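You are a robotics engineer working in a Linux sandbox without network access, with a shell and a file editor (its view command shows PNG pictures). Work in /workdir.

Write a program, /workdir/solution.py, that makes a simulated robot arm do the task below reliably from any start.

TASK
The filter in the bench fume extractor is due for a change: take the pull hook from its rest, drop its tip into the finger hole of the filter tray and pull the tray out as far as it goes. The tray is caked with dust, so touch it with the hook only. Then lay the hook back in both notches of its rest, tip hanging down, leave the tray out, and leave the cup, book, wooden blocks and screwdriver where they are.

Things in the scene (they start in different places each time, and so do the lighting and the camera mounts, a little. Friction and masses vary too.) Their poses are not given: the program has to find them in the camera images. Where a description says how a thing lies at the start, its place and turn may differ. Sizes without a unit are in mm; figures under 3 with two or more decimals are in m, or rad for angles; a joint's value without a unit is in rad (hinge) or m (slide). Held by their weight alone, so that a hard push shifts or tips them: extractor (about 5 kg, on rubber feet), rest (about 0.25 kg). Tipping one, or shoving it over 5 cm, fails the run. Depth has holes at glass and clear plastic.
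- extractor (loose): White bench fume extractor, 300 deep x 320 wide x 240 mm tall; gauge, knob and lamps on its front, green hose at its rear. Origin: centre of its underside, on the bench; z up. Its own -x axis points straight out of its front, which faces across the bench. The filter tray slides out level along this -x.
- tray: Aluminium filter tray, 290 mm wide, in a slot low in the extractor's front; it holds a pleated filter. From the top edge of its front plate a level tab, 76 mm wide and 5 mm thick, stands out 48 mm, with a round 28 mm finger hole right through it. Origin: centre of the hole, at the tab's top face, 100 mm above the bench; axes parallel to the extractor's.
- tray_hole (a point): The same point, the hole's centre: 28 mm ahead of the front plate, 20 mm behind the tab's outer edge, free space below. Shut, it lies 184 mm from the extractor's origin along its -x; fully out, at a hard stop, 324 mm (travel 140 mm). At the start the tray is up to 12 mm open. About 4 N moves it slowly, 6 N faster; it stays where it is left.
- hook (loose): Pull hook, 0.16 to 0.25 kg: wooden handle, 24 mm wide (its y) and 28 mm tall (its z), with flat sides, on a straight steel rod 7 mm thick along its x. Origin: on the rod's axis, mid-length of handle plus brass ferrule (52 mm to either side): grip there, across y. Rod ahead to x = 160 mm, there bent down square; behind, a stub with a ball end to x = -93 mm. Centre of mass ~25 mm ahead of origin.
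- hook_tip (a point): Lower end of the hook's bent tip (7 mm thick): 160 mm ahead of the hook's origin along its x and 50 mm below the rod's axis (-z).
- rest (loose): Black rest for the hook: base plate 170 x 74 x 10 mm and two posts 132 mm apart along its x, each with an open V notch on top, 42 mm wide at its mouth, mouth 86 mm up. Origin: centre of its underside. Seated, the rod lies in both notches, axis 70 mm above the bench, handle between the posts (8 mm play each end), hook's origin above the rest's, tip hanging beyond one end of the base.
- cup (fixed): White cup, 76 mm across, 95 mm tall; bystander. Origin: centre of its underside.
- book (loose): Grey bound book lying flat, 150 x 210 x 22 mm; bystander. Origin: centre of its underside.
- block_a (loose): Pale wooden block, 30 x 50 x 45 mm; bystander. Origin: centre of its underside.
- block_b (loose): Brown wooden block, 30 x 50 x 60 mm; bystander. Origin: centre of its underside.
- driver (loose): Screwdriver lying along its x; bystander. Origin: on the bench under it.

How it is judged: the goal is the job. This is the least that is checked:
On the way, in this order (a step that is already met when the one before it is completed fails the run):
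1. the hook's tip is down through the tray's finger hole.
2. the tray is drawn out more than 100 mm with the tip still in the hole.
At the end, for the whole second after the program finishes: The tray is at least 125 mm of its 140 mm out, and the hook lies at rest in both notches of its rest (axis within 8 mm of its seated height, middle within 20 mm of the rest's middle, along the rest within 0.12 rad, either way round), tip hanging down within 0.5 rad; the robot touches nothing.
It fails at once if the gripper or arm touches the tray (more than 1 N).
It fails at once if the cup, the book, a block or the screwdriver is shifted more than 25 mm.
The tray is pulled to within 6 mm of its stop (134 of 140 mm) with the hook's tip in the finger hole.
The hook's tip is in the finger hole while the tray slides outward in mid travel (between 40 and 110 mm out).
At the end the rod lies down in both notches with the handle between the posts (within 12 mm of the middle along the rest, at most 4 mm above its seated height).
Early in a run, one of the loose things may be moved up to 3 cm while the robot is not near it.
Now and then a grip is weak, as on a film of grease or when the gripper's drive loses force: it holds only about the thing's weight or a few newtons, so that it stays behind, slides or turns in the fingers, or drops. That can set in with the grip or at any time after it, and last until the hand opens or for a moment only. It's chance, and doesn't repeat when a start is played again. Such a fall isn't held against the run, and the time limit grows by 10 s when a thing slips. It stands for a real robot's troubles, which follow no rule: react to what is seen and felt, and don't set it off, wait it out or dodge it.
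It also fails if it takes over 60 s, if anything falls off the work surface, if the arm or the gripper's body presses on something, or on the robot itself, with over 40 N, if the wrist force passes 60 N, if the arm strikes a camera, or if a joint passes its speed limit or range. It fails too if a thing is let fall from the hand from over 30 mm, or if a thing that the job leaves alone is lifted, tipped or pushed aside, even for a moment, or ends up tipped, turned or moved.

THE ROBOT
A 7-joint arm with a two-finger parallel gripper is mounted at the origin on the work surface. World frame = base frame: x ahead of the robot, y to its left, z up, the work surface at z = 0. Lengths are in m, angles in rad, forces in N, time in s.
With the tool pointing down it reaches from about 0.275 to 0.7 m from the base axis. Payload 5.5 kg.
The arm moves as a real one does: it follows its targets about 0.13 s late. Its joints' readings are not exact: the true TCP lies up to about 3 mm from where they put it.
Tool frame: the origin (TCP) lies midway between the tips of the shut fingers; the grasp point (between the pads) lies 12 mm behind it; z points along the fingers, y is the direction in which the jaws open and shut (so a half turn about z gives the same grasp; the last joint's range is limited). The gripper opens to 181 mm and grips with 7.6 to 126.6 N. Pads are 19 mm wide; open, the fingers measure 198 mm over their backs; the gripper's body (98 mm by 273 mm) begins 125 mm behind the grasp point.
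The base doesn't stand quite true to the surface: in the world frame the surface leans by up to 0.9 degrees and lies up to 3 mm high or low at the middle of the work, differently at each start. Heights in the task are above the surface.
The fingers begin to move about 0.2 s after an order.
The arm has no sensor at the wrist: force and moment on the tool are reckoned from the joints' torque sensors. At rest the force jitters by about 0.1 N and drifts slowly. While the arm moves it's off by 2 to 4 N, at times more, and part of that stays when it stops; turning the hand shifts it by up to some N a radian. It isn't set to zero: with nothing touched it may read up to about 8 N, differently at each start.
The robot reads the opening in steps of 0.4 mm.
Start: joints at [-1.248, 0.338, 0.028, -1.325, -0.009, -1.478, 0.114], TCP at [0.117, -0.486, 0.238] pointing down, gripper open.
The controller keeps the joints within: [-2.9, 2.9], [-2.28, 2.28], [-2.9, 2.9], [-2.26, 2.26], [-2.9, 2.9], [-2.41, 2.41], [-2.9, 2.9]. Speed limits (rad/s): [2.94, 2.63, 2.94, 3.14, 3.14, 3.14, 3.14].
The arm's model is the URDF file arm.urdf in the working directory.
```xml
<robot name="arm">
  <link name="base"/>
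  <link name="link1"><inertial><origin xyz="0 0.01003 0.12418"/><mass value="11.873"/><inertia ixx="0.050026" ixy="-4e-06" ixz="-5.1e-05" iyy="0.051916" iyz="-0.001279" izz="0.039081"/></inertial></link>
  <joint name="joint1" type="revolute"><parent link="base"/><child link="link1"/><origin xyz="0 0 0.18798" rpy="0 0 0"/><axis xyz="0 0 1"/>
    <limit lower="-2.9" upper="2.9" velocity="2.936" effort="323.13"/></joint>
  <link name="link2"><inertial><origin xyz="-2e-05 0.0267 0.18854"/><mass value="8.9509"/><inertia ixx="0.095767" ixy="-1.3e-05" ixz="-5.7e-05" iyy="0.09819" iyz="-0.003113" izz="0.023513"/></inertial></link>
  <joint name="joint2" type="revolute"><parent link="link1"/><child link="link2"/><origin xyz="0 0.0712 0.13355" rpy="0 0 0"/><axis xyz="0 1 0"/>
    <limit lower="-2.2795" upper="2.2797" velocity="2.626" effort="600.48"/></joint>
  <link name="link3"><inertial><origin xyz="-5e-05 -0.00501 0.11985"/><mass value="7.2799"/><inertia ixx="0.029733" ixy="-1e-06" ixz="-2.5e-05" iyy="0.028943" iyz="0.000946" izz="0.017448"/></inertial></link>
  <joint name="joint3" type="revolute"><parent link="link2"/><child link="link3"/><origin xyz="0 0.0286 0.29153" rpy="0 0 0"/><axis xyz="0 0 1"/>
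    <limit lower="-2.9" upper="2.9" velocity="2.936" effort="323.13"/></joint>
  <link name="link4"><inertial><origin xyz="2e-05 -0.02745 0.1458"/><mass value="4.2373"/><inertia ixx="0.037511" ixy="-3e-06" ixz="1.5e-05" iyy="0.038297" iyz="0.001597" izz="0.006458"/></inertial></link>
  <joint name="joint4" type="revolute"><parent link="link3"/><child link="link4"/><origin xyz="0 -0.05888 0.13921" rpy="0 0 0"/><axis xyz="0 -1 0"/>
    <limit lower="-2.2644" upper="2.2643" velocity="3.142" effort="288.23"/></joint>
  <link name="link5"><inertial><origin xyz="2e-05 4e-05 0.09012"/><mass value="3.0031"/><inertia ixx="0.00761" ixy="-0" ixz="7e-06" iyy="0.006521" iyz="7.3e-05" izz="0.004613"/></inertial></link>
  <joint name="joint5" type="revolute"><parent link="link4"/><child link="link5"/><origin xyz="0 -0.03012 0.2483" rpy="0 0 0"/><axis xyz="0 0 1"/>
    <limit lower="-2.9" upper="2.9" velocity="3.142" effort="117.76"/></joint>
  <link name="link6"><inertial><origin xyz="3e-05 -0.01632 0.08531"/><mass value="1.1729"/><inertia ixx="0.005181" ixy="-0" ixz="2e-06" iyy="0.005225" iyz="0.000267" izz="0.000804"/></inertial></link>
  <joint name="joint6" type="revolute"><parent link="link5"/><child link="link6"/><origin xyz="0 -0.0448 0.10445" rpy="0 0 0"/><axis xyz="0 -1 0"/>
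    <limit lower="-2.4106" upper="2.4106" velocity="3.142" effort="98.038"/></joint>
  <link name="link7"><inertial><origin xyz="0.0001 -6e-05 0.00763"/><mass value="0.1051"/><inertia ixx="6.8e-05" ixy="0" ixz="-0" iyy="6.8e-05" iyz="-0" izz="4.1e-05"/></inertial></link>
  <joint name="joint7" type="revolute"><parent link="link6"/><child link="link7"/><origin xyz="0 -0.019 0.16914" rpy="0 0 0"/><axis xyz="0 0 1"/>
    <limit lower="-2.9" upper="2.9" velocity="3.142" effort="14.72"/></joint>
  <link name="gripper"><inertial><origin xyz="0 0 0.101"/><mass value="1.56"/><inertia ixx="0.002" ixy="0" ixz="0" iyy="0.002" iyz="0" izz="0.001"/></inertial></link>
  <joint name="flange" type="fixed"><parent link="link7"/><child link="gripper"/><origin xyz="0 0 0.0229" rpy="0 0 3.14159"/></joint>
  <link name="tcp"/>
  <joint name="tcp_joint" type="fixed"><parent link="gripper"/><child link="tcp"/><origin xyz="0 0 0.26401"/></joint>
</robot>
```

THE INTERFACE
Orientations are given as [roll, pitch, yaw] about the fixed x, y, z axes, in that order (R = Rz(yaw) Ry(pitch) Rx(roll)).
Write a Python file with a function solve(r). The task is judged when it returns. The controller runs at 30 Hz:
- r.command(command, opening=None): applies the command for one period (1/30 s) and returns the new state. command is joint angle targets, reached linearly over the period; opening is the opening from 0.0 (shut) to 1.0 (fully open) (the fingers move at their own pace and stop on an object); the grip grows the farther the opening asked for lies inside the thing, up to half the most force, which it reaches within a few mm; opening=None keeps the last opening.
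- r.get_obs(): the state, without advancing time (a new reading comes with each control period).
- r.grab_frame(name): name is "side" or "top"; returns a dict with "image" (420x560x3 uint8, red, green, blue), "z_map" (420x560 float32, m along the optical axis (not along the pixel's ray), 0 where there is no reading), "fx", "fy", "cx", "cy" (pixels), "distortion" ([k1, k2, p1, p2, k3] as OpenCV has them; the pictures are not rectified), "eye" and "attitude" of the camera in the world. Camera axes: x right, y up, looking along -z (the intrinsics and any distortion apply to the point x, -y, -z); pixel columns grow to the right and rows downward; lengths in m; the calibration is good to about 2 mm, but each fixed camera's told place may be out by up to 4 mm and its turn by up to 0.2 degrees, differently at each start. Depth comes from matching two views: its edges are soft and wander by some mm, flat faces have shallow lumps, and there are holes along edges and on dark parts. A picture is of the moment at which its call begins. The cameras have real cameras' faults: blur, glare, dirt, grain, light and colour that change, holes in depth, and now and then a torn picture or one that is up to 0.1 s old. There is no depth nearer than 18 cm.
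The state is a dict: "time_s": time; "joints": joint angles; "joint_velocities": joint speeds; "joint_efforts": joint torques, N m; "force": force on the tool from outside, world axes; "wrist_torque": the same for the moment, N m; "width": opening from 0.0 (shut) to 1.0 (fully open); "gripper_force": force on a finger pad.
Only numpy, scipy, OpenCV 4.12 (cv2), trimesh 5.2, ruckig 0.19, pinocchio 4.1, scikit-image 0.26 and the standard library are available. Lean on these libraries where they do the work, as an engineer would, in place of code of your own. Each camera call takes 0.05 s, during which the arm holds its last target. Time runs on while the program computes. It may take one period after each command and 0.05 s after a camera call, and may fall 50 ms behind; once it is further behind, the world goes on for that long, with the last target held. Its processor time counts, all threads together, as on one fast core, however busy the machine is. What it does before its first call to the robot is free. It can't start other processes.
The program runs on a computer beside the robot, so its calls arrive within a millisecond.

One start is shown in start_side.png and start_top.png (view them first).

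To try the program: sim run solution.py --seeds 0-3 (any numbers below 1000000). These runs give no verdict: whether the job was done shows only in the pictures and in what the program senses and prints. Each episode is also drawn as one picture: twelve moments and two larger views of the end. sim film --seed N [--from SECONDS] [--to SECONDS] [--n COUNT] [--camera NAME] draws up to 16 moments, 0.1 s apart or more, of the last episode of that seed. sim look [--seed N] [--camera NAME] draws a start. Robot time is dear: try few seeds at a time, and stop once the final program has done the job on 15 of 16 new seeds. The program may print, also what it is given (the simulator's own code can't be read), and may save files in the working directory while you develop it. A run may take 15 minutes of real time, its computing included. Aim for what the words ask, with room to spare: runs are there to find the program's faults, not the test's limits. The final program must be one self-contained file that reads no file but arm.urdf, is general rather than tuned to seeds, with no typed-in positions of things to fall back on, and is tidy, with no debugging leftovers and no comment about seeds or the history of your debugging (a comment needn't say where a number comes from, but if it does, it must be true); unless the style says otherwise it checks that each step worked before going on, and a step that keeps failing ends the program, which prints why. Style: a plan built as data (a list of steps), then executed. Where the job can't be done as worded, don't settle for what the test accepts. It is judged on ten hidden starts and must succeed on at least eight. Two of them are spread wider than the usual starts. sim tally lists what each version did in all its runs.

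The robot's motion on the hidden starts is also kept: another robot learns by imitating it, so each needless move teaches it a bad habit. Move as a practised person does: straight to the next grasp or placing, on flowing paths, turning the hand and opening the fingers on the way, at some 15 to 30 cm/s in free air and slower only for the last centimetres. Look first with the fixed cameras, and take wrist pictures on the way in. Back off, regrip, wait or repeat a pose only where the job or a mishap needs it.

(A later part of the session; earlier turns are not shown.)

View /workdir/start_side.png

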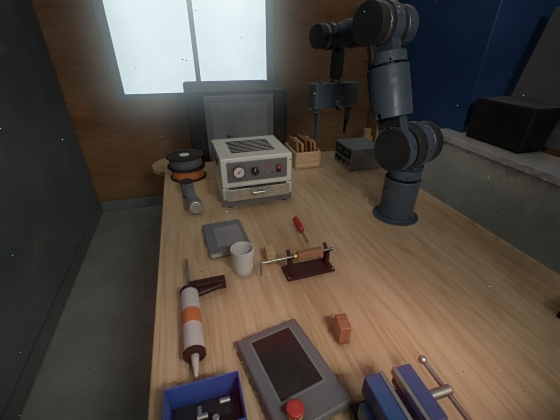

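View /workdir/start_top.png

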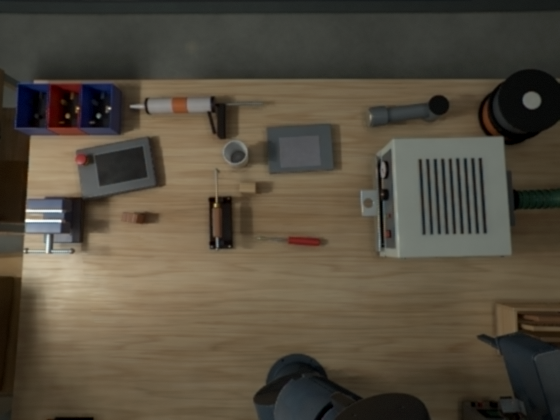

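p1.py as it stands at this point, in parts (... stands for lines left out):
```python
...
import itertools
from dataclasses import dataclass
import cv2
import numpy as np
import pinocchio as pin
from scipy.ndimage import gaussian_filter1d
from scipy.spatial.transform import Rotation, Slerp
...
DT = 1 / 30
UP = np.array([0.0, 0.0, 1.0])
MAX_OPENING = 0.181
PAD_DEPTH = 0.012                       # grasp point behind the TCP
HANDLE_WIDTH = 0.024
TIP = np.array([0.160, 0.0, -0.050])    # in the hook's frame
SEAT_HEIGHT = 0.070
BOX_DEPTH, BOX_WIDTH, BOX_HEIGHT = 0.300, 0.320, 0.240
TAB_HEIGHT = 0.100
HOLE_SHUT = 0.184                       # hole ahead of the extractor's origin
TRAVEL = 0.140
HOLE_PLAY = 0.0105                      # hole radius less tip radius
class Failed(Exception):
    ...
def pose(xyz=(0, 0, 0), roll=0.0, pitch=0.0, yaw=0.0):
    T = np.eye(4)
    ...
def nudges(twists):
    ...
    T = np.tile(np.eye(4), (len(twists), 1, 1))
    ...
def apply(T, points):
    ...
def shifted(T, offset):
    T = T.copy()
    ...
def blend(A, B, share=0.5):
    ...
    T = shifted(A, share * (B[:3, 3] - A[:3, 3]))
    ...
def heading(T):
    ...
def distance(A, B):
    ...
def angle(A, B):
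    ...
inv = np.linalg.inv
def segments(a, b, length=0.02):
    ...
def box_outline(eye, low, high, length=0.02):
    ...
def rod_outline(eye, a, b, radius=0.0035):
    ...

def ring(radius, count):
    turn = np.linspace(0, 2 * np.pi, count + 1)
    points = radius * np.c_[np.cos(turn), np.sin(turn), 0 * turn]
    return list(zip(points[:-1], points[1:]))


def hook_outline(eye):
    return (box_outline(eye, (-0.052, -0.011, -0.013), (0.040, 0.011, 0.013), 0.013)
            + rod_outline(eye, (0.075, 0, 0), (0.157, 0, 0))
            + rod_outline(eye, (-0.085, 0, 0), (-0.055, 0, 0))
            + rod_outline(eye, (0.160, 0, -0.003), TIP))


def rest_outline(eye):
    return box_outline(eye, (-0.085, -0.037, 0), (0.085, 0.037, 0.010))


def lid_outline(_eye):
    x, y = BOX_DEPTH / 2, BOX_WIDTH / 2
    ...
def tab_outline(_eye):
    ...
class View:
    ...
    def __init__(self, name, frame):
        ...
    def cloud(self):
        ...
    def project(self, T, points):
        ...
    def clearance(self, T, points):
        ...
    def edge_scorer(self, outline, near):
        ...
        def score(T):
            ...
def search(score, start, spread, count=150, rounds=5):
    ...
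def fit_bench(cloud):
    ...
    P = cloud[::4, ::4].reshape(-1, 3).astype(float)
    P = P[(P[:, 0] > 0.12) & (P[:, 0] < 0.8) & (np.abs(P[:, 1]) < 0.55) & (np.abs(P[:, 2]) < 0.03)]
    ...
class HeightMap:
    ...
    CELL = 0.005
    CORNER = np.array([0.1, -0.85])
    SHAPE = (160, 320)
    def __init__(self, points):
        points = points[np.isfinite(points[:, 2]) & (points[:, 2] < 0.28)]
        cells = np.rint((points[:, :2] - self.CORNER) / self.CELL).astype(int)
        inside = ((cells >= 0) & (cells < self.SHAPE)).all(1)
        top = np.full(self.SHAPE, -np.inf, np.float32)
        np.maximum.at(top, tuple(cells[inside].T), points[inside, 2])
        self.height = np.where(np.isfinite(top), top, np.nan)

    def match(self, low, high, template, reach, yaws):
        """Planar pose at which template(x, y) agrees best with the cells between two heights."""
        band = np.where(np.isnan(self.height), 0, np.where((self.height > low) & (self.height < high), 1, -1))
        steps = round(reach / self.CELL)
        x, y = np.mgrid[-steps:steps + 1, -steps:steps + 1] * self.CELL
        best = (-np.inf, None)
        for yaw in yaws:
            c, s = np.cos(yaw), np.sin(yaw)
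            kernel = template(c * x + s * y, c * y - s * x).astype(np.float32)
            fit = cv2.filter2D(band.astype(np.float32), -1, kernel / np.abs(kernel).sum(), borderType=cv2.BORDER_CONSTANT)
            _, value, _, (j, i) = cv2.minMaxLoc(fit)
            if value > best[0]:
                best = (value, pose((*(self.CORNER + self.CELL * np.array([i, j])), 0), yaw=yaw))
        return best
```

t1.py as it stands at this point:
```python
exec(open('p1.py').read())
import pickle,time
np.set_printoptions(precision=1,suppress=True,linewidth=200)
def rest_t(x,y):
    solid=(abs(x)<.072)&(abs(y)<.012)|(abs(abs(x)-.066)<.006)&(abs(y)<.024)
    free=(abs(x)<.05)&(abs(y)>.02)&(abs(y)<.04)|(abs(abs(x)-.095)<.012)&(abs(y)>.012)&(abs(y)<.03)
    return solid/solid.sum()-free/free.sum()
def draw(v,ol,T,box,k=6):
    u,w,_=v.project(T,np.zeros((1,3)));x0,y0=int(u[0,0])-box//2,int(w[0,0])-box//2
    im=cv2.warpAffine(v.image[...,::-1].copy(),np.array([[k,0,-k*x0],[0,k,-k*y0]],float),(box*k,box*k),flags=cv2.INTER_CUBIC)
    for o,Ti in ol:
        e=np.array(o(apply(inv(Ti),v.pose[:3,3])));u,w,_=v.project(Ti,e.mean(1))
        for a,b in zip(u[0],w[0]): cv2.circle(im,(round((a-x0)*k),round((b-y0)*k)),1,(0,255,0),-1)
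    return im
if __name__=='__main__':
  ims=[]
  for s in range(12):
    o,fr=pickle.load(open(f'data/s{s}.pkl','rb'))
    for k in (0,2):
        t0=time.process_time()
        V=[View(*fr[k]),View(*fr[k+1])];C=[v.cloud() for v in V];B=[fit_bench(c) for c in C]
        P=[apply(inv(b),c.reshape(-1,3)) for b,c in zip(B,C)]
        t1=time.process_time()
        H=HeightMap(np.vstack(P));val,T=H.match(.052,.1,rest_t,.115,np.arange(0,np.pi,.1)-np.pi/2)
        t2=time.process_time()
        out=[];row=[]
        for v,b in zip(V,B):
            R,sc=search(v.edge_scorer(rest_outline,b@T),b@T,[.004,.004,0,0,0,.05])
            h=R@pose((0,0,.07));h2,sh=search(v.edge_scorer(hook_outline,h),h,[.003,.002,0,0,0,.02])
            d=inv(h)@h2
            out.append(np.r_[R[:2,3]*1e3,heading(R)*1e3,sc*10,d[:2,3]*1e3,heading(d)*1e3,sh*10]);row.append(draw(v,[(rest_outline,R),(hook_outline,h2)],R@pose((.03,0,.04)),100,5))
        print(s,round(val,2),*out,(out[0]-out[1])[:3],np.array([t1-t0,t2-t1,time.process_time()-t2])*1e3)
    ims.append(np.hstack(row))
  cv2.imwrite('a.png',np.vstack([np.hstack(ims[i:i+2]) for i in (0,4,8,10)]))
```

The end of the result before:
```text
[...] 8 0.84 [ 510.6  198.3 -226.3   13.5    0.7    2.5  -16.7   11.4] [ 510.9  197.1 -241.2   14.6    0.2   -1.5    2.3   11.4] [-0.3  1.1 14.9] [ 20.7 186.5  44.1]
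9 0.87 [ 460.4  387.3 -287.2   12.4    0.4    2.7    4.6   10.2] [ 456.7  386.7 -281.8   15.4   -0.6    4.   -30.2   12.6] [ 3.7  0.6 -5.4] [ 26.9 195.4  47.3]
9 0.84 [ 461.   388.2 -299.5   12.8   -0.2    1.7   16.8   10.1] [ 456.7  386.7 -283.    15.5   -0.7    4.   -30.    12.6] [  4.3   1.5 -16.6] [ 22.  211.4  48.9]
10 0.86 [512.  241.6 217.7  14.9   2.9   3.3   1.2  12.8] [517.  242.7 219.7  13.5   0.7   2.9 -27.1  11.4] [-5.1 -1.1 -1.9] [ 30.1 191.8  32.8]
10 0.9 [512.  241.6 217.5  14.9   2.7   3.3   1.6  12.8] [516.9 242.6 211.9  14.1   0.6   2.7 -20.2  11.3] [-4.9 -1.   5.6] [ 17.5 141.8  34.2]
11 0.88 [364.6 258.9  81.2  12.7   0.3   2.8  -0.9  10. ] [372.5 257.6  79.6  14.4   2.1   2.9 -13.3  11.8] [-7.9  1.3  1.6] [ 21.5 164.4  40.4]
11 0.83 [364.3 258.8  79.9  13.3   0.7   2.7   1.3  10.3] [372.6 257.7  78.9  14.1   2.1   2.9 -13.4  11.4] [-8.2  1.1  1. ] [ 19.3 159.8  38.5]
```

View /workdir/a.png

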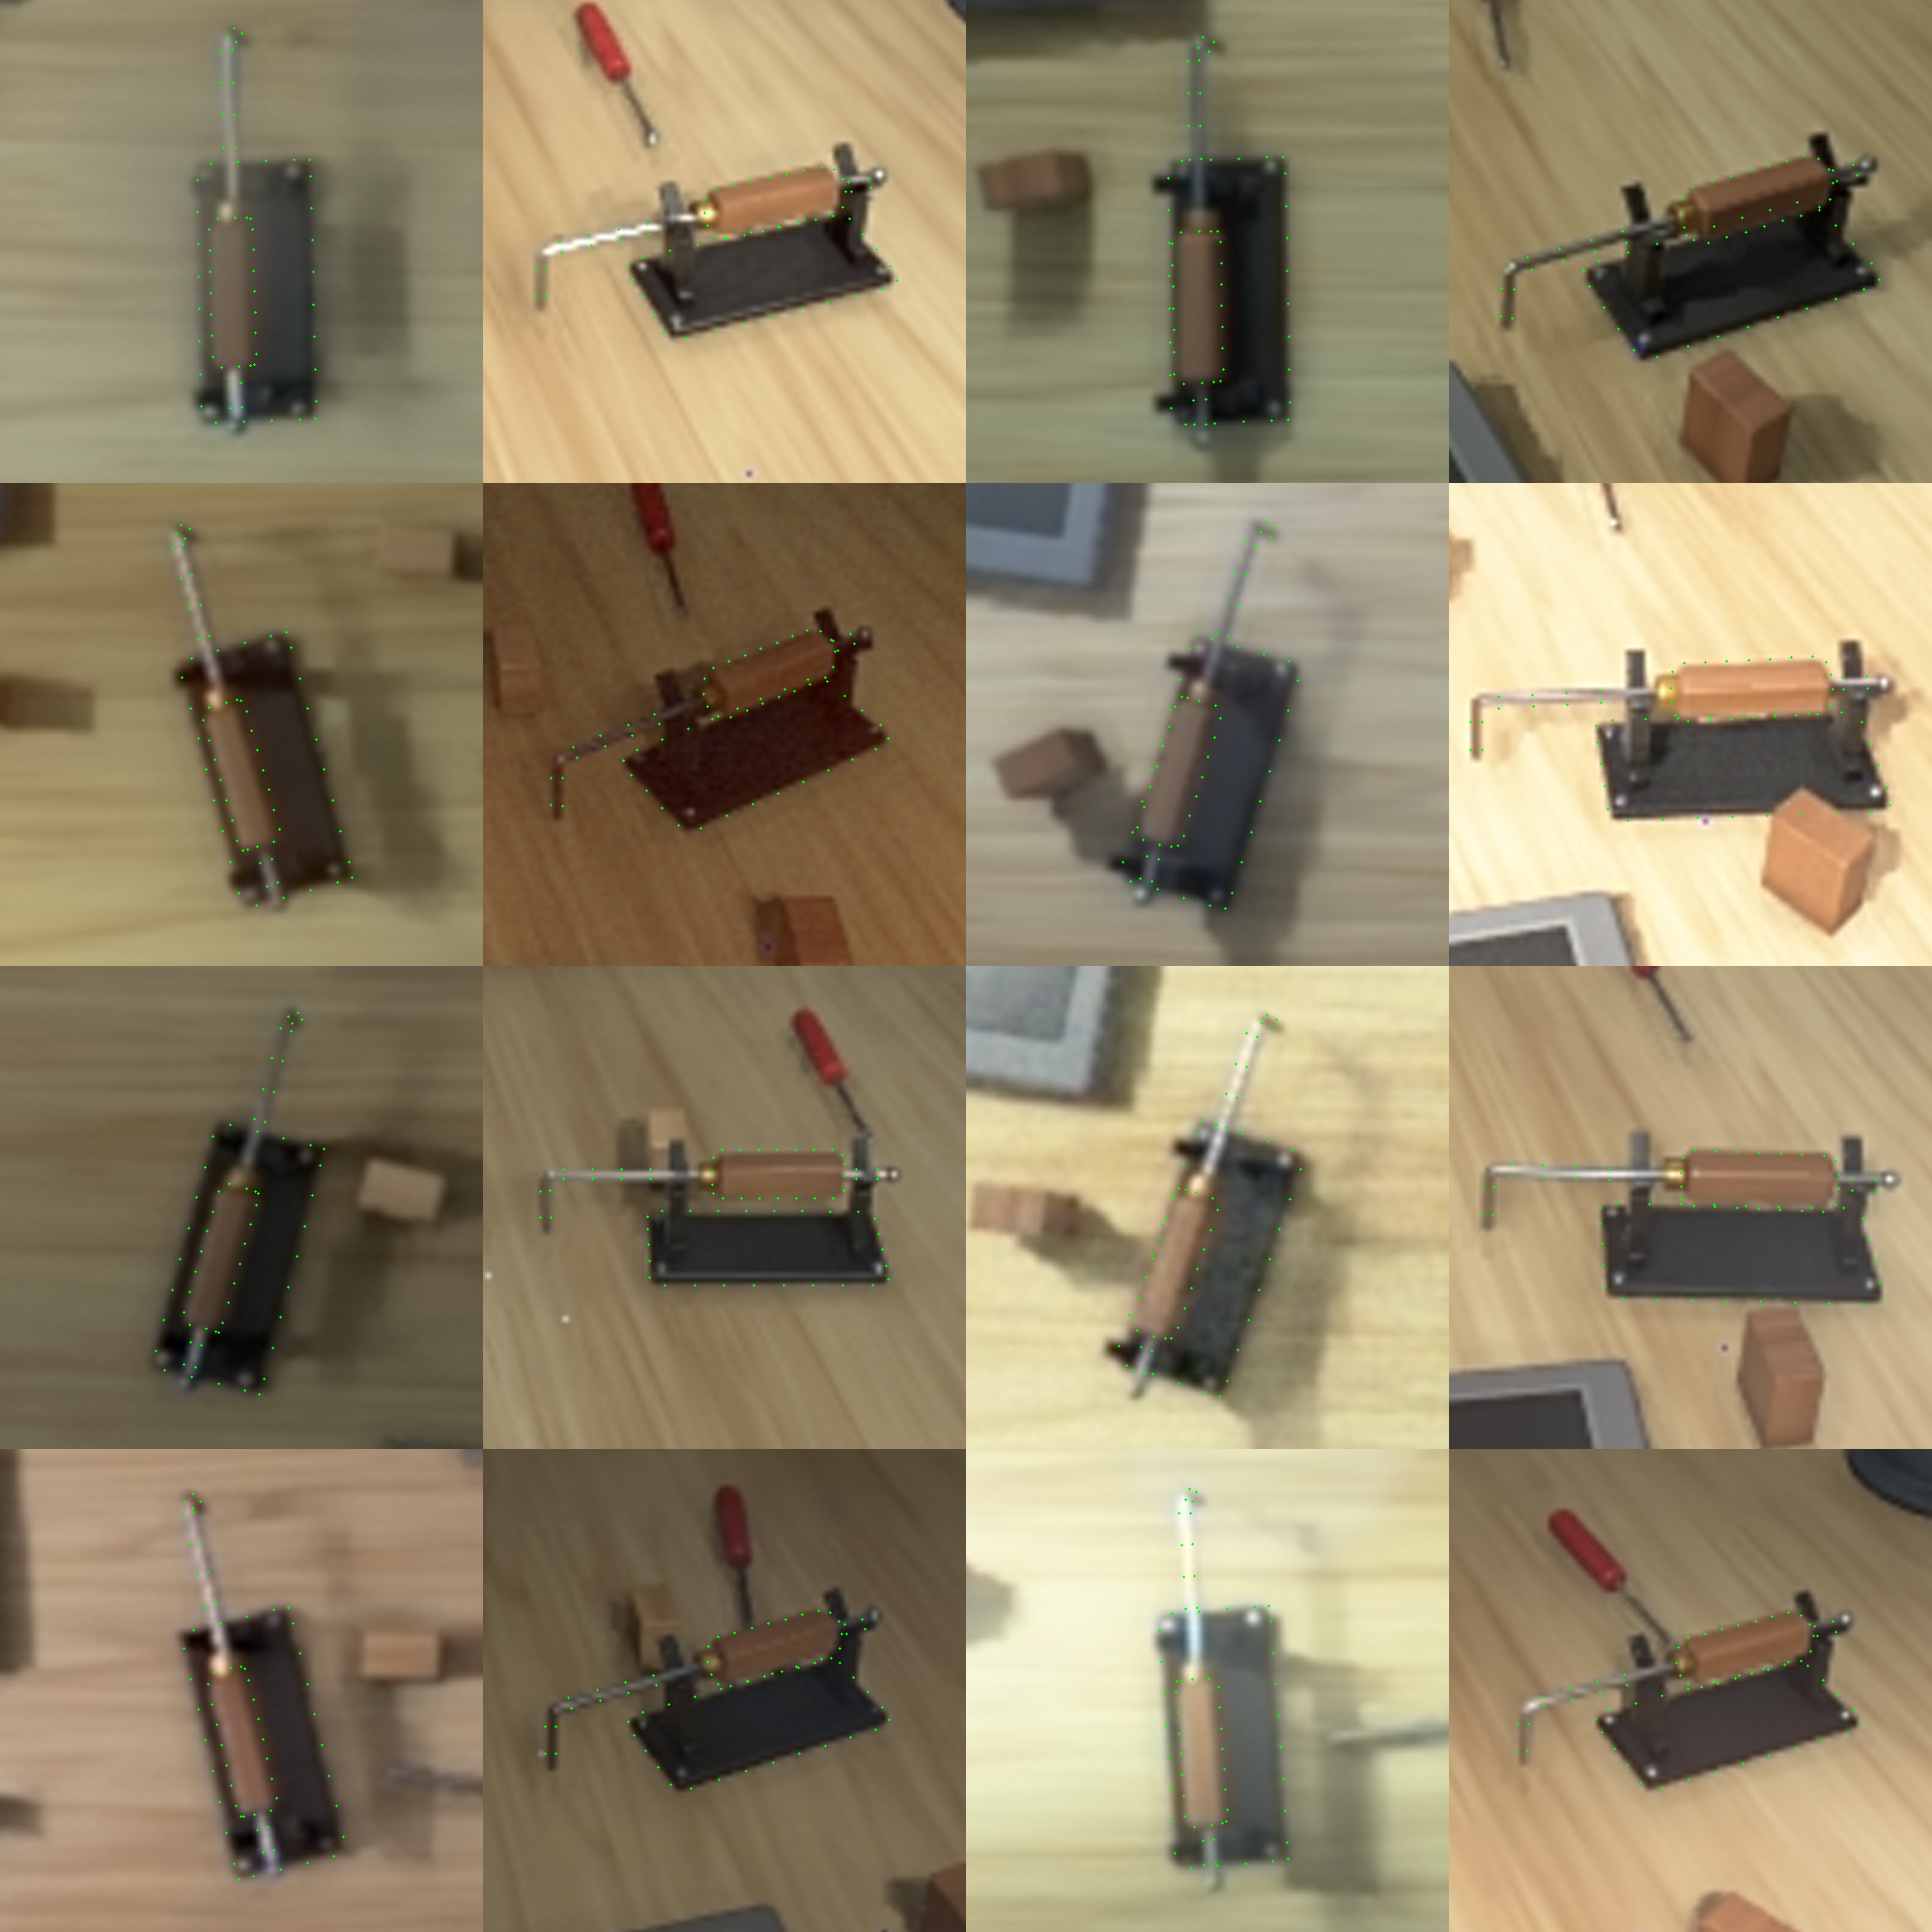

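```bash
cd /workdir; python3 - <<'E'
s=open('p1.py').read()
a=s.index('def hook_outline');b=s.index('def rest_outline')
s=s[:a]+'''def handle_outline(eye, back=-0.052, front=0.038, rounding=0.006):
    side = np.array([0, -eye[2], eye[1]]) / np.hypot(eye[1], eye[2])
    side = np.sign(side) * (np.array([0, HANDLE_WIDTH / 2, 0.014]) - rounding) + rounding * side
    far = np.array([back if eye[0] > 0 else front, 0, 0])
    near = np.array([front if eye[0] > 0 else back, 0, 0])
    rim = 0.008 * eye * (0, 1, 1) / np.hypot(eye[1], eye[2])
    return (segments(far + side, near + side, 0.013) + segments(far - side, near - side, 0.013)
            + segments(far + rim - side, far + rim + side, 0.013) + segments(near - rim - side, near - rim + side, 0.013))


def hook_outline(eye):
    return (handle_outline(eye)
            + rod_outline(eye, (0.075, 0, 0), (0.157, 0, 0))
            + rod_outline(eye, (-0.085, 0, 0), (-0.055, 0, 0))
            + rod_outline(eye, (0.160, 0, -0.003), TIP))


'''+s[b:]
a=s.index('    def match(')
s=s[:a]+'''    def band(self, low, high):
        return ((self.height > low) & (self.height < high)).astype(np.uint8)

    def centres(self, mask):
        return self.CORNER + self.CELL * np.argwhere(mask)

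    def find_loaded_rest(self):
        """Planar pose, up to a half turn, of a bar between two posts at the seat's height."""
        solid = np.array([(x, y) for x in np.linspace(-0.066, 0.066, 12) for y in (-0.007, 0.007)]
                         + [(x, y) for x in (-0.066, 0.066) for y in (-0.022, -0.016, 0.016, 0.022)])
        free = np.array([(x, y) for x in (-0.1, -0.088, -0.045, -0.022, 0, 0.022, 0.045, 0.088, 0.1)
                         for y in (-0.024, 0.024)])
        band = self.band(SEAT_HEIGHT - 0.018, SEAT_HEIGHT + 0.03)
        sign = np.where(np.isnan(self.height), 0, 2.0 * band - 1).astype(np.float32)
        cells = np.argwhere(cv2.erode(band, np.ones((2, 2), np.uint8))).astype(np.float32)
        if not len(cells):
            raise Failed("no hook in sight")
        weight = np.r_[np.full(len(solid), 0.5 / len(solid)), np.full(len(free), -0.5 / len(free))]
        yaws = np.arange(0, np.pi, 0.08)
        fits = []
        for yaw in yaws:
            i, j = (np.r_[solid, free] @ pose(yaw=yaw)[:2, :2].T / self.CELL).T.astype(np.float32)
            fits.append(cv2.remap(sign, cells[:, 1:] + j, cells[:, :1] + i, cv2.INTER_LINEAR) @ weight)
        turn, cell = np.unravel_index(np.argmax(fits), np.shape(fits))
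        if fits[turn][cell] < 0.45:
            raise Failed("no hook on a rest in sight")
        return pose((*(self.CORNER + self.CELL * cells[cell]), 0), yaw=yaws[turn])

    def find_extractor(self, toward):
        """Planar pose of the extractor, from its lid; its front is the side that faces `toward`."""
        lid = cv2.morphologyEx(self.band(BOX_HEIGHT - 0.015, BOX_HEIGHT + 0.015), cv2.MORPH_CLOSE, np.ones((5, 5)))
        count, labels, stats, _ = cv2.connectedComponentsWithStats(cv2.morphologyEx(lid, cv2.MORPH_OPEN, np.ones((5, 5))))
        if count < 2 or stats[1:, cv2.CC_STAT_AREA].max() * self.CELL ** 2 < 0.4 * BOX_DEPTH * BOX_WIDTH:
            raise Failed("no extractor in sight")
        points = self.centres(labels == 1 + stats[1:, cv2.CC_STAT_AREA].argmax())
        centre, _, degrees = cv2.minAreaRect(points.astype(np.float32))
        turns = [pose(yaw=np.radians(degrees + 90 * k)) for k in range(4)]
        T = max(turns, key=lambda R: R[:2, 0] @ (centre - toward[:2]))
        x, y = (points @ T[:2, :2]).T
        return T @ pose((np.percentile(x, 0.5) + BOX_DEPTH / 2, np.percentile(y, [1, 99]).mean(), 0))
'''
open('p1.py','w').write(s)
E
cat > t2.py <<'E'
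exec(open('t1.py').read().split("if __name__")[0])
ims=[];prof=[];HS=[]
for s in range(12):
    o,fr=pickle.load(open(f'data/s{s}.pkl','rb'))
    for k in (0,):
        V=[View(*fr[k]),View(*fr[k+1])];C=[v.cloud() for v in V];B=[fit_bench(c) for c in C]
        P=[apply(inv(b),c.reshape(-1,3)) for b,c in zip(B,C)]
        t1=time.process_time()
        H=HeightMap(np.vstack(P));T=H.find_loaded_rest();E=H.find_extractor(T[:3,3])
        if T[0,0]<0:T=T@pose(yaw=np.pi)
        t2=time.process_time()
        out=[];row=[]
        for v,b,p in zip(V,B,P):
            R,sc=search(v.edge_scorer(lid_outline,b@E),b@E,[.005,.005,0,0,0,.02])
            h=R@pose((-.19,0,.1));h2,sh=search(v.edge_scorer(tab_outline,h),h,[.005,.002,0,0,0,0])
            d=inv(R)@h2
            out.append(np.r_[R[:2,3]*1e3,heading(R)*1e3,sc*10,d[:2,3]*1e3,sh*10,(inv(b@E)@R)[:2,3]*1e3]);row.append(draw(v,[(lid_outline,R),(tab_outline,h2)],R@pose((-.06,0,.17)),166,3))
            q=apply(inv(R)@b,p);prof.append(q[(abs(q[:,1])<.015)&(q[:,0]<-.1)&(q[:,0]>-.25)])
            h=b@T@pose((0,0,.07));h2,sh=search(v.edge_scorer(hook_outline,h),h,[.005,.004,0,0,0,.04]);HS.append((v,h2))
        print(s,*out,(out[0]-out[1])[:3],int(1e3*(t2-t1)))
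    ims.append(np.hstack(row))
cv2.imwrite('a.png',np.vstack([np.hstack(ims[i:i+2]) for i in (0,4,8,10)]))
q=np.vstack(prof[::2])
for z in np.arange(.09,.25,.01):
    m=abs(q[:,2]-z)<.005
    if m.sum():print(round(z,2),m.sum(),np.percentile(q[m,0],[2,20,50])*1e3)
for nm,vals in dict(back=np.arange(-.056,-.046,.002),front=np.arange(.032,.046,.002),rounding=np.arange(0,.013,.002)).items():
    print(nm,[(round(x,3),round(np.mean([v.edge_scorer(lambda e:handle_outline(e,**{nm:x}),h)(h)[0] for v,h in HS]),3).item()) for x in vals.tolist()])
E
OMP_NUM_THREADS=1 python3 t2.py
```

View /workdir/a.png

```text
0 [  537.8  -374.3 -1767.4    13.   -191.4     0.8    11.8     2.2    -0.6] [  537.   -383.9 -1770.8    16.   -204.1    -0.1    13.1    11.7     0.7] [0.7 9.6 3.4] 127
1 [  440.5  -302.9 -1462.1    13.5  -188.8    -0.6     5.9     0.7     0.7] [  445.   -302.6 -1464.4    14.5  -185.7    -0.4     8.3     0.8     5.2] [-4.5 -0.3  2.3] 91
2 [  446.4  -418.2 -1741.4    10.6  -190.9     0.5     8.4     3.9     0.3] [  446.6  -420.5 -1739.4    16.6  -188.8     0.9    13.4     6.2     0.9] [-0.1  2.3 -2. ] 124
3 [  565.4  -389.9 -1580.2    12.7  -184.4     1.2    10.9     5.     -2.3] [  568.6  -391.9 -1592.8    15.4  -193.7    -2.7    12.1     7.      1. ] [-3.2  2.  12.5] 94
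4 [  558.   -424.8 -1748.8    10.9  -189.4    -1.5    10.3    -0.4     1. ] [  557.2  -437.  -1744.9    13.4  -189.1     1.4    12.2    11.8     2.2] [ 0.8 12.2 -3.9] 98
5 [  469.7  -355.2 -1679.3    13.4  -176.9    -0.6     5.7     1.1    -2.8] [  474.5  -362.4 -1677.2    15.3  -194.     -0.3    11.1     7.8     2.8] [-4.8  7.3 -2.1] 105
6 [  467.7  -359.6 -1765.4    13.1  -189.7     1.4    10.6    11.4    -1.5] [  469.2  -342.9 -1768.3    14.8  -186.5     0.3    12.6    -5.2    -3.5] [ -1.5 -16.7   3. ] 101
7 [  571.7  -370.9 -1695.9    12.6  -186.9    -0.      6.1     3.5    -1.2] [  574.   -377.  -1696.2    16.2  -184.6     0.3    13.      9.2     1.9] [-2.4  6.1  0.3] 97
8 [  514.4  -476.3 -1517.7    10.6  -192.2     0.5    13.6    -0.5    -0.6] [  514.8  -487.4 -1522.7    15.   -190.3    -1.1    12.5    10.6    -0.9] [-0.4 11.1  5. ] 97
9 [  454.3  -517.2 -1527.3    10.6  -184.1    -1.9     6.1     3.1    -0.9] [  456.6  -521.4 -1522.3    13.9  -175.9     1.1    10.4     7.4     1.3] [-2.4  4.2 -5. ] 88
10 [  498.6  -447.4 -1694.2    12.1  -191.4     1.1     8.8     2.8    -2.3] [  504.1  -456.6 -1698.2    13.3  -189.9     0.8    13.     11.4     4. ] [-5.5  9.2  4. ] 103
11 [  591.1  -390.7 -1623.7    15.   -191.6     0.2     9.2     1.3    -6.4] [  603.7  -397.5 -1621.9    16.8  -201.4    -0.8    12.2     7.5     6.5] [-12.5   6.8  -1.7] 81
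0.09 396 [-204.2 -178.9 -163.4]
0.1 564 [-202.7 -170.9 -164.5]
0.11 69 [-175.7 -169.6 -157.7]
0.12 41 [-159.6 -154.5 -148.3]
0.13 46 [-159.9 -153.3 -149.9]
0.14 49 [-161.4 -152.8 -149.7]
0.15 60 [-162.3 -154.6 -150.6]
0.16 84 [-163.6 -160.9 -151.7]
0.17 110 [-165.4 -162.  -152.8]
0.18 179 [-166.5 -163.3 -154.5]
0.19 387 [-165.8 -161.5 -155.4]
0.2 213 [-162.9 -151.5 -149.6]
0.21 171 [-151.3 -150.1 -148.7]
0.22 216 [-150.9 -149.3 -147.5]
0.23 322 [-149.1 -146.7 -144.6]
0.24 2063 [-144.5 -136.3 -122.7]
back [(-0.056, 1.152999997138977), (-0.054, 1.1740000247955322), (-0.052, 1.194000005722046), (-0.05, 1.194000005722046), (-0.048, 1.1790000200271606), (-0.046, 1.1430000066757202)]
front [(0.032, 1.156000018119812), (0.034, 1.1710000038146973), (0.036, 1.1799999475479126), (0.038, 1.194000005722046), (0.04, 1.180999994277954), (0.042, 1.1679999828338623), (0.044, 1.1660000085830688)]
rounding [(0.0, 1.1399999856948853), (0.002, 1.1770000457763672), (0.004, 1.1929999589920044), (0.006, 1.194000005722046), (0.008, 1.159999966621399), (0.01, 1.1069999933242798), (0.012, 1.0449999570846558)]
```

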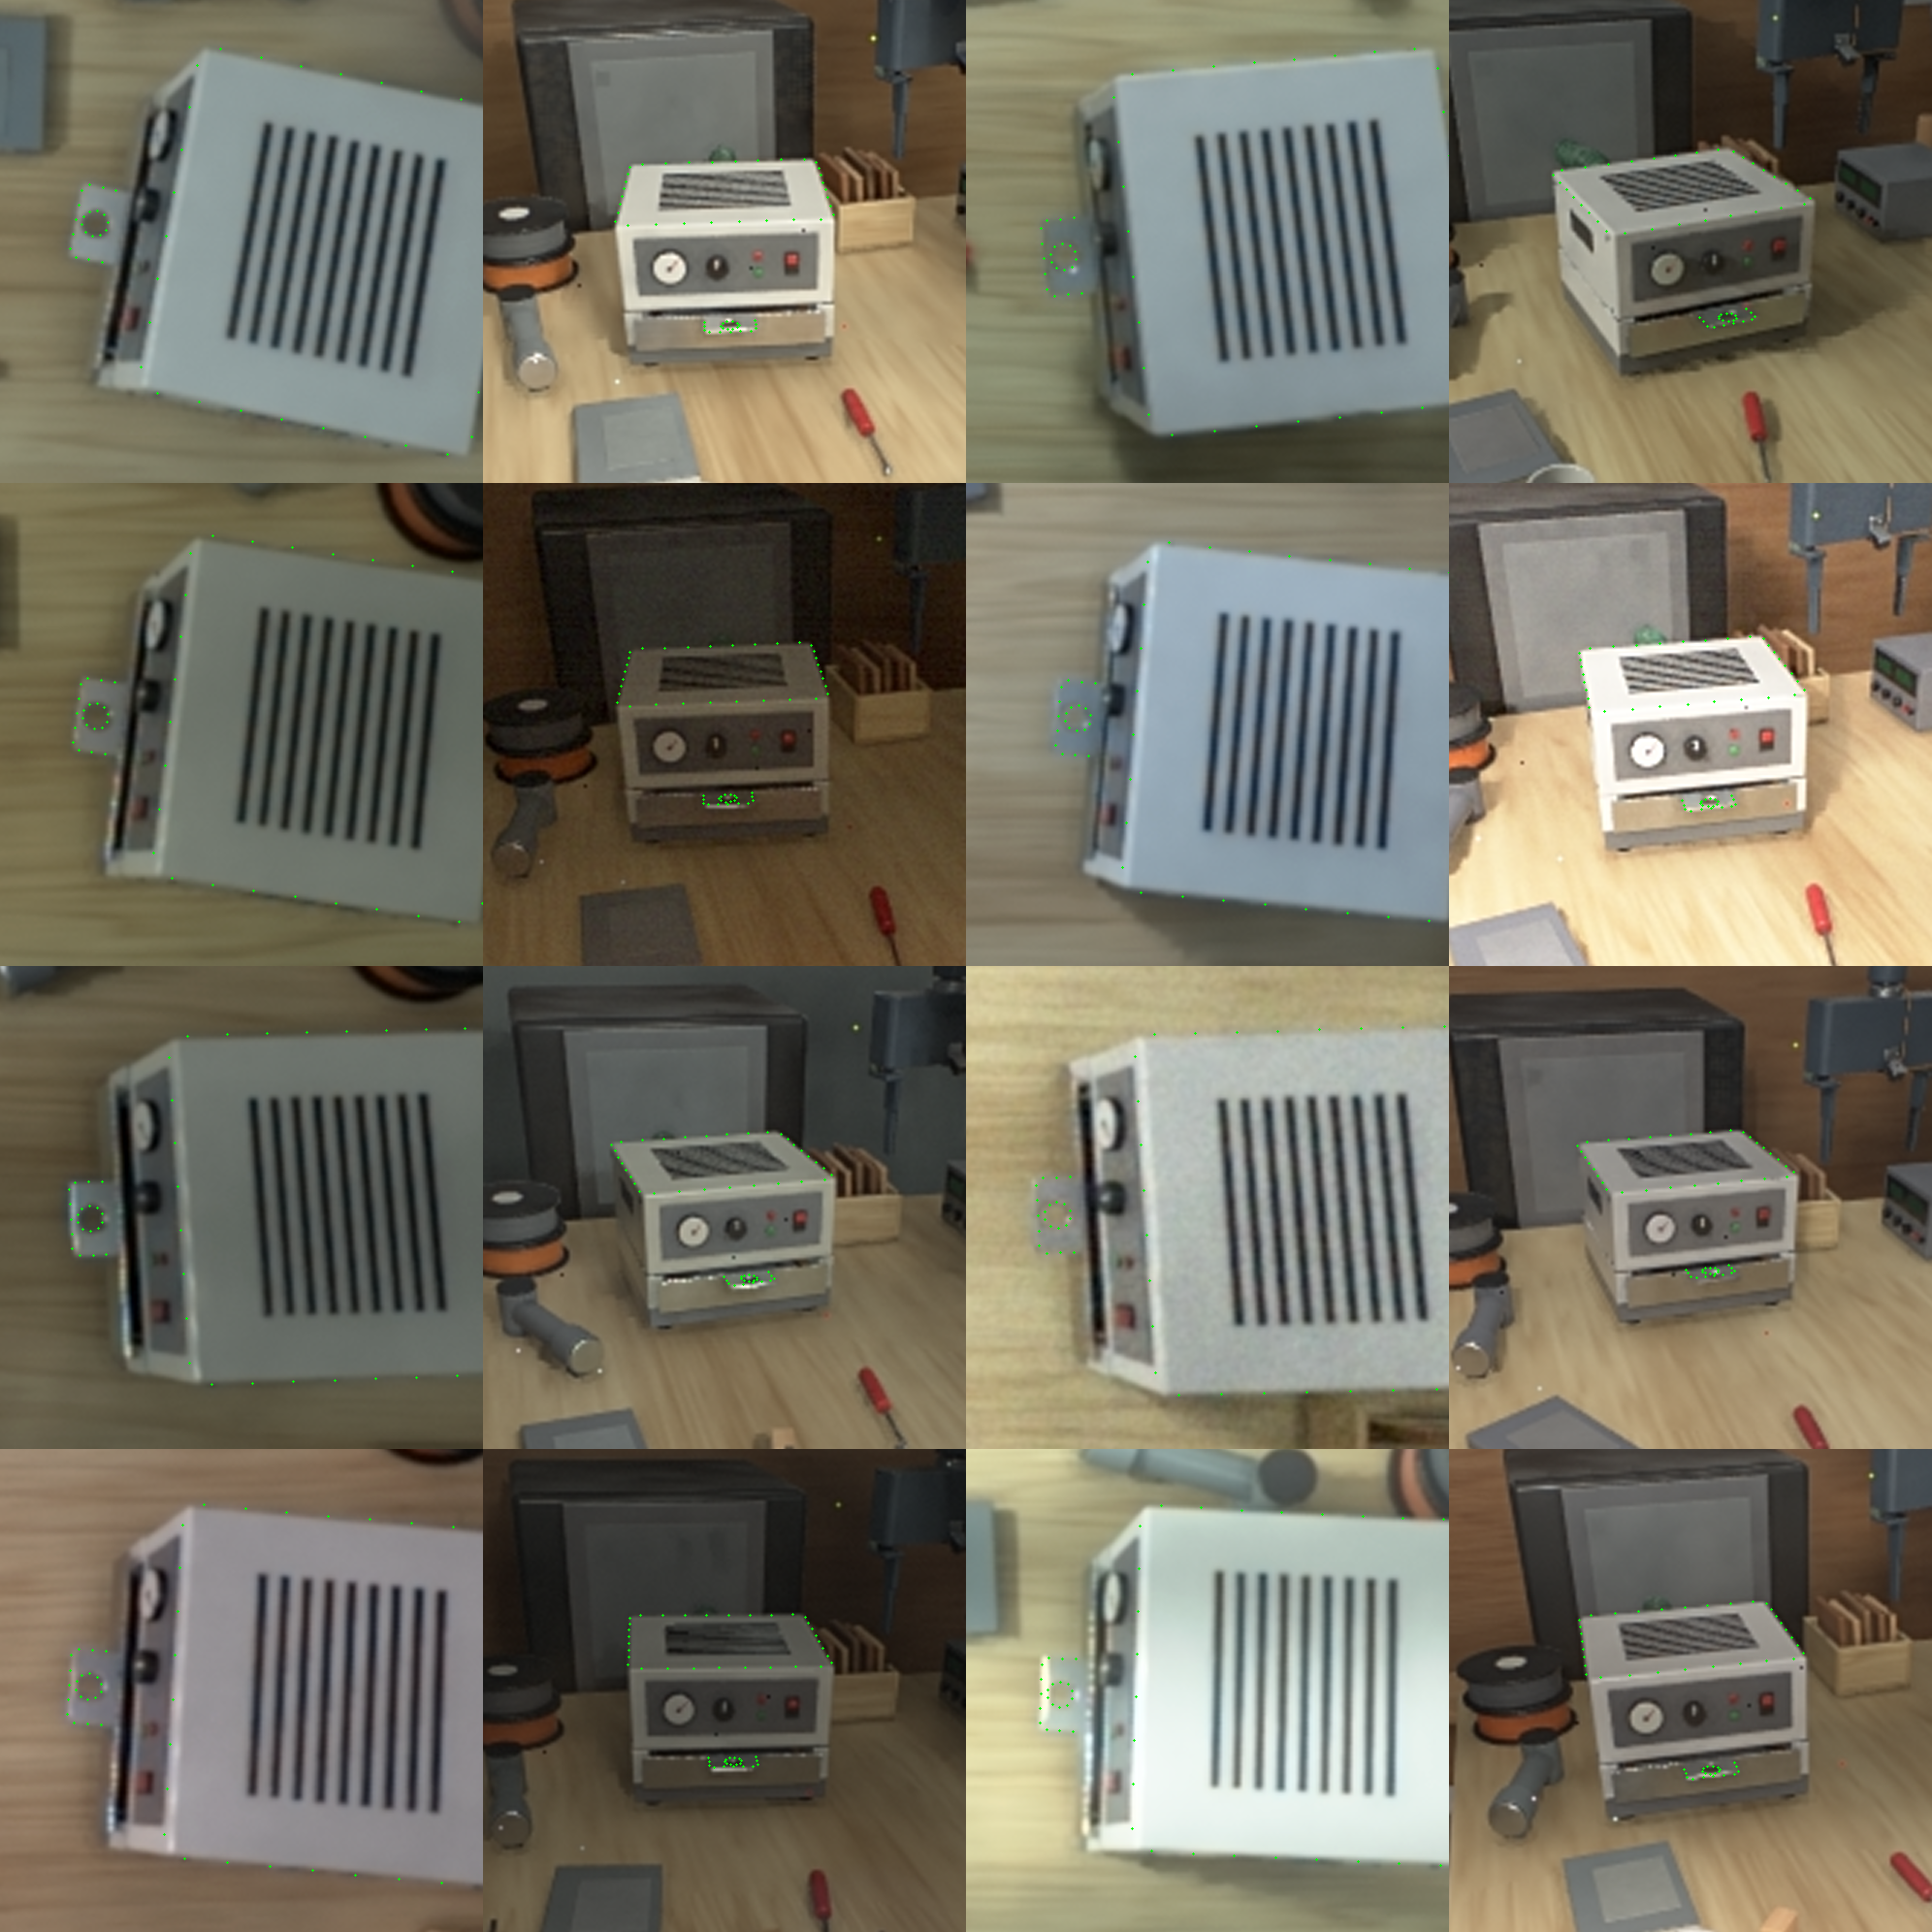

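```bash
cd /workdir; cat > t3.py <<'E'
exec(open('t1.py').read().split("if __name__")[0])
INS=np.array([(x,y,0) for x in (-.016,-.008,0,.008,.016) for y in (-.033,-.02,.02,.033)]+[(.019,0,0),(-.017,.008,0),(-.017,-.008,0)])
OUT=np.array([(-.025,y,0) for y in np.linspace(-.033,.033,8)]+[(x,y,0) for x in (-.015,-.005,.005,.015) for y in (-.043,.043)]+[(.009*np.cos(a),.009*np.sin(a),0) for a in np.arange(8)*np.pi/4])
def colsc(v):
    L=np.log(v.image.astype(np.float32)+8);b=L[...,2]-L[...,0]
    def f(T):
        u,w,_=v.project(T,INS);a=cv2.remap(b,u,w,cv2.INTER_LINEAR).mean(1)
        u,w,_=v.project(T,OUT);return a-cv2.remap(b,u,w,cv2.INTER_LINEAR).mean(1)
    return f
def depsc(v):
    def f(T):
        return np.nan_to_num(1-2*np.clip(v.clearance(T,INS)/.1,0,1)).mean(1)-np.nan_to_num(1-2*np.clip(v.clearance(T,OUT)/.1,0,1)).mean(1)
    return f
ims=[]
for s in range(12):
    o,fr=pickle.load(open(f'data/s{s}.pkl','rb'))
    for k in (0,2):
        V=[View(*fr[k]),View(*fr[k+1])];C=[v.cloud() for v in V];B=[fit_bench(c) for c in C]
        P=[apply(inv(b),c.reshape(-1,3)) for b,c in zip(B,C)]
        H=HeightMap(np.vstack(P));T=H.find_loaded_rest();E=H.find_extractor(T[:3,3])
        v,b=V[0],B[0]
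        R,sc=search(v.edge_scorer(lid_outline,b@E),b@E,[.005,.005,0,0,0,.02])
        out=[]
        for b_,p in zip(B,P):
            q=apply(inv(R)@b_,p);q=q[(abs(q[:,0]+.15)<.04)&(abs(q[:,1])<.13)]
            out+= [np.median(q[(q[:,2]>.205)&(q[:,2]<.225),0]),np.median(q[(q[:,2]>.115)&(q[:,2]<.14),0])]
        for lo in (.04,.055,.07):out.append(np.median(q[(q[:,2]>lo)&(q[:,2]<lo+.015)&(abs(q[:,1])>.05),0]))
        h=R@pose((-.19,0,.1));e=v.edge_scorer(tab_outline,h);c=colsc(v);d=depsc(v);res=[]
        for f in (e,c,d,lambda T:e(T)+2*c(T)+.5*d(T)):
            h2,sh=search(f,h,[.006,.002,0,0,0,0]);res.append(np.r_[(inv(R)@h2)[:2,3]*1e3,sh*10])
        print(s,np.array(out)*1e3,*res)
    ims.append(draw(v,[(tab_outline,h2)],h2,44,9))
cv2.imwrite('a.png',np.vstack([np.hstack(ims[i:i+4]) for i in (0,4,8)]))
E
OMP_NUM_THREADS=1 python3 t3.py
```

View /workdir/a.png

```text
0 [-148.4 -149.7 -147.8 -148.  -162.2 -163.5 -159.9] [-191.4    0.8   11.8] [-193.7    0.6    2.1] [-190.7    1.1   16.5] [-191.1    1.1   23.8]
0 [-148.8 -149.4 -148.4 -148.6 -159.6 -164.  -162.5] [-191.3    0.7   11.8] [-194.     0.6    2. ] [-190.9   -0.3   16.6] [-191.1    0.2   23.9]
1 [-149.1 -149.5 -147.8 -143.8 -147.8 -154.6 -154.8] [-188.7   -0.6    5.9] [-186.8    0.5    2. ] [-188.2   -1.9   16.2] [-187.8   -1.1   17.7]
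1 [-150.4 -150.  -147.9 -144.7 -148.6 -155.2 -153.4] [-188.7   -0.8    5.9] [-186.6    0.5    2. ] [-187.6   -0.5   16.6] [-187.6   -0.4   18.1]
2 [-149.5 -150.  -151.3 -151.8 -153.9 -162.4 -162.4] [-190.9    0.5    8.4] [-191.9   -0.3    2.5] [-188.8   -1.    16.2] [-190.1   -0.2   20.7]
2 [-149.3 -150.4 -150.8 -150.7 -157.  -162.7 -162.4] [-191.    -0.5    8.2] [-191.6   -0.9    2.5] [-189.8   -0.9   16.8] [-190.    -0.9   21.2]
3 [-148.9 -149.9 -153.2 -150.9 -156.1 -157.2 -154.3] [-184.4    1.2   10.9] [-188.     1.6    2. ] [-183.2    1.    16.1] [-184.     0.9   22.4]
3 [-148.7 -148.5 -152.4 -150.7 -156.5 -157.5 -154.7] [-184.4    1.4   10.9] [-188.1    1.7    2. ] [-182.5    0.8   16.7] [-184.     1.2   22.5]
4 [-148.8 -147.9 -144.8 -142.9 -154.3 -156.9 -155.5] [-189.4   -1.5   10.3] [-189.7   -1.8    2.3] [-189.6   -1.4   16.4] [-189.8   -1.4   23.2]
4 [-149.1 -148.1 -144.3 -142.  -151.4 -154.6 -153.9] [-189.4    4.9   10.3] [-189.7    4.2    2.3] [-189.3    5.6   14.7] [-188.8    4.7   22.5]
5 [-148.5 -147.7 -147.8 -146.3 -149.4 -152.  -151.7] [-183.8    0.1    5.5] [-181.8    0.     1.9] [-181.5    0.9   15.8] [-183.9    0.8   17.3]
5 [-147.8 -148.4 -147.5 -145.5 -148.9 -150.5 -151.8] [-183.9   -0.1    5.6] [-181.9    0.5    1.9] [-182.2    0.9   16.3] [-182.8    0.8   17.2]
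6 [-148.9 -148.6 -156.4 -154.2 -161.6 -167.6 -168.1] [-189.7    1.4   10.6] [-191.2    1.4    2.2] [-192.1    1.4   16.9] [-190.8    1.4   23.1]
6 [-148.  -149.4 -155.3 -154.8 -160.6 -167.8 -168.2] [-189.7    1.4   10.7] [-191.2    1.5    2.2] [-190.7    1.6   16.5] [-190.6    1.5   23.1]
7 [-148.1 -147.4 -149.3 -148.7 -154.1 -157.2 -155.7] [-186.8   -0.     6.1] [-186.1    0.5    2.2] [-183.4    0.6   17.1] [-186.     0.3   18.4]
7 [-148.6 -148.9 -149.3 -148.8 -156.2 -159.3 -157.3] [-186.9    0.1    6.1] [-186.1    0.6    2.2] [-183.4    1.8   15.5] [-186.     0.3   17.8]
8 [-147.2 -147.8 -144.1 -145.5 -155.3 -157.4 -157.9] [-192.2    0.5   13.6] [-195.6   -0.3    2.1] [-190.2   -0.7   15.6] [-192.7   -0.3   24.9]
8 [-146.7 -147.7 -144.9 -144.1 -155.9 -158.2 -155.2] [-192.2    0.3   13.8] [-195.6   -0.1    2. ] [-190.5   -1.8   15.4] [-192.3   -1.9   24.8]
9 [-147.2 -144.8 -146.7 -148.3 -157.2 -160.2 -161.2] [-184.1   -1.9    6.1] [-188.    -0.4    1.8] [-190.3   -3.    15.6] [-190.3   -2.9   17. ]
9 [-147.  -145.4 -147.7 -149.  -155.7 -160.3 -158.5] [-185.9   -0.5    6.1] [-188.6   -0.6    1.8] [-191.7   -2.6   15.6] [-190.3   -0.1   17.1]
10 [-148.3 -148.4 -150.1 -146.1 -157.3 -161.  -161.1] [-191.4    1.2    8.8] [-192.5    1.     2. ] [-189.    -1.6   16.7] [-190.9    0.1   20.5]
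10 [-148.8 -148.5 -150.8 -147.3 -157.2 -161.6 -160.8] [-191.4    1.3    8.8] [-192.2    1.1    2. ] [-189.8    1.3   15.7] [-191.4    1.2   20.6]
11 [-148.1 -146.3 -148.3 -145.8 -154.7 -160.3 -160.7] [-191.6    0.2    9.2] [-192.     0.3    1.6] [-189.6    1.6   12.2] [-190.7    1.6   18.2]
11 [-148.5 -146.8 -149.7 -146.  -155.5 -160.6 -162.1] [-191.4    0.4   10. ] [-191.2    0.3    1.7] [-189.7   -1.1   15.9] [-190.6   -0.8   20.3]
```

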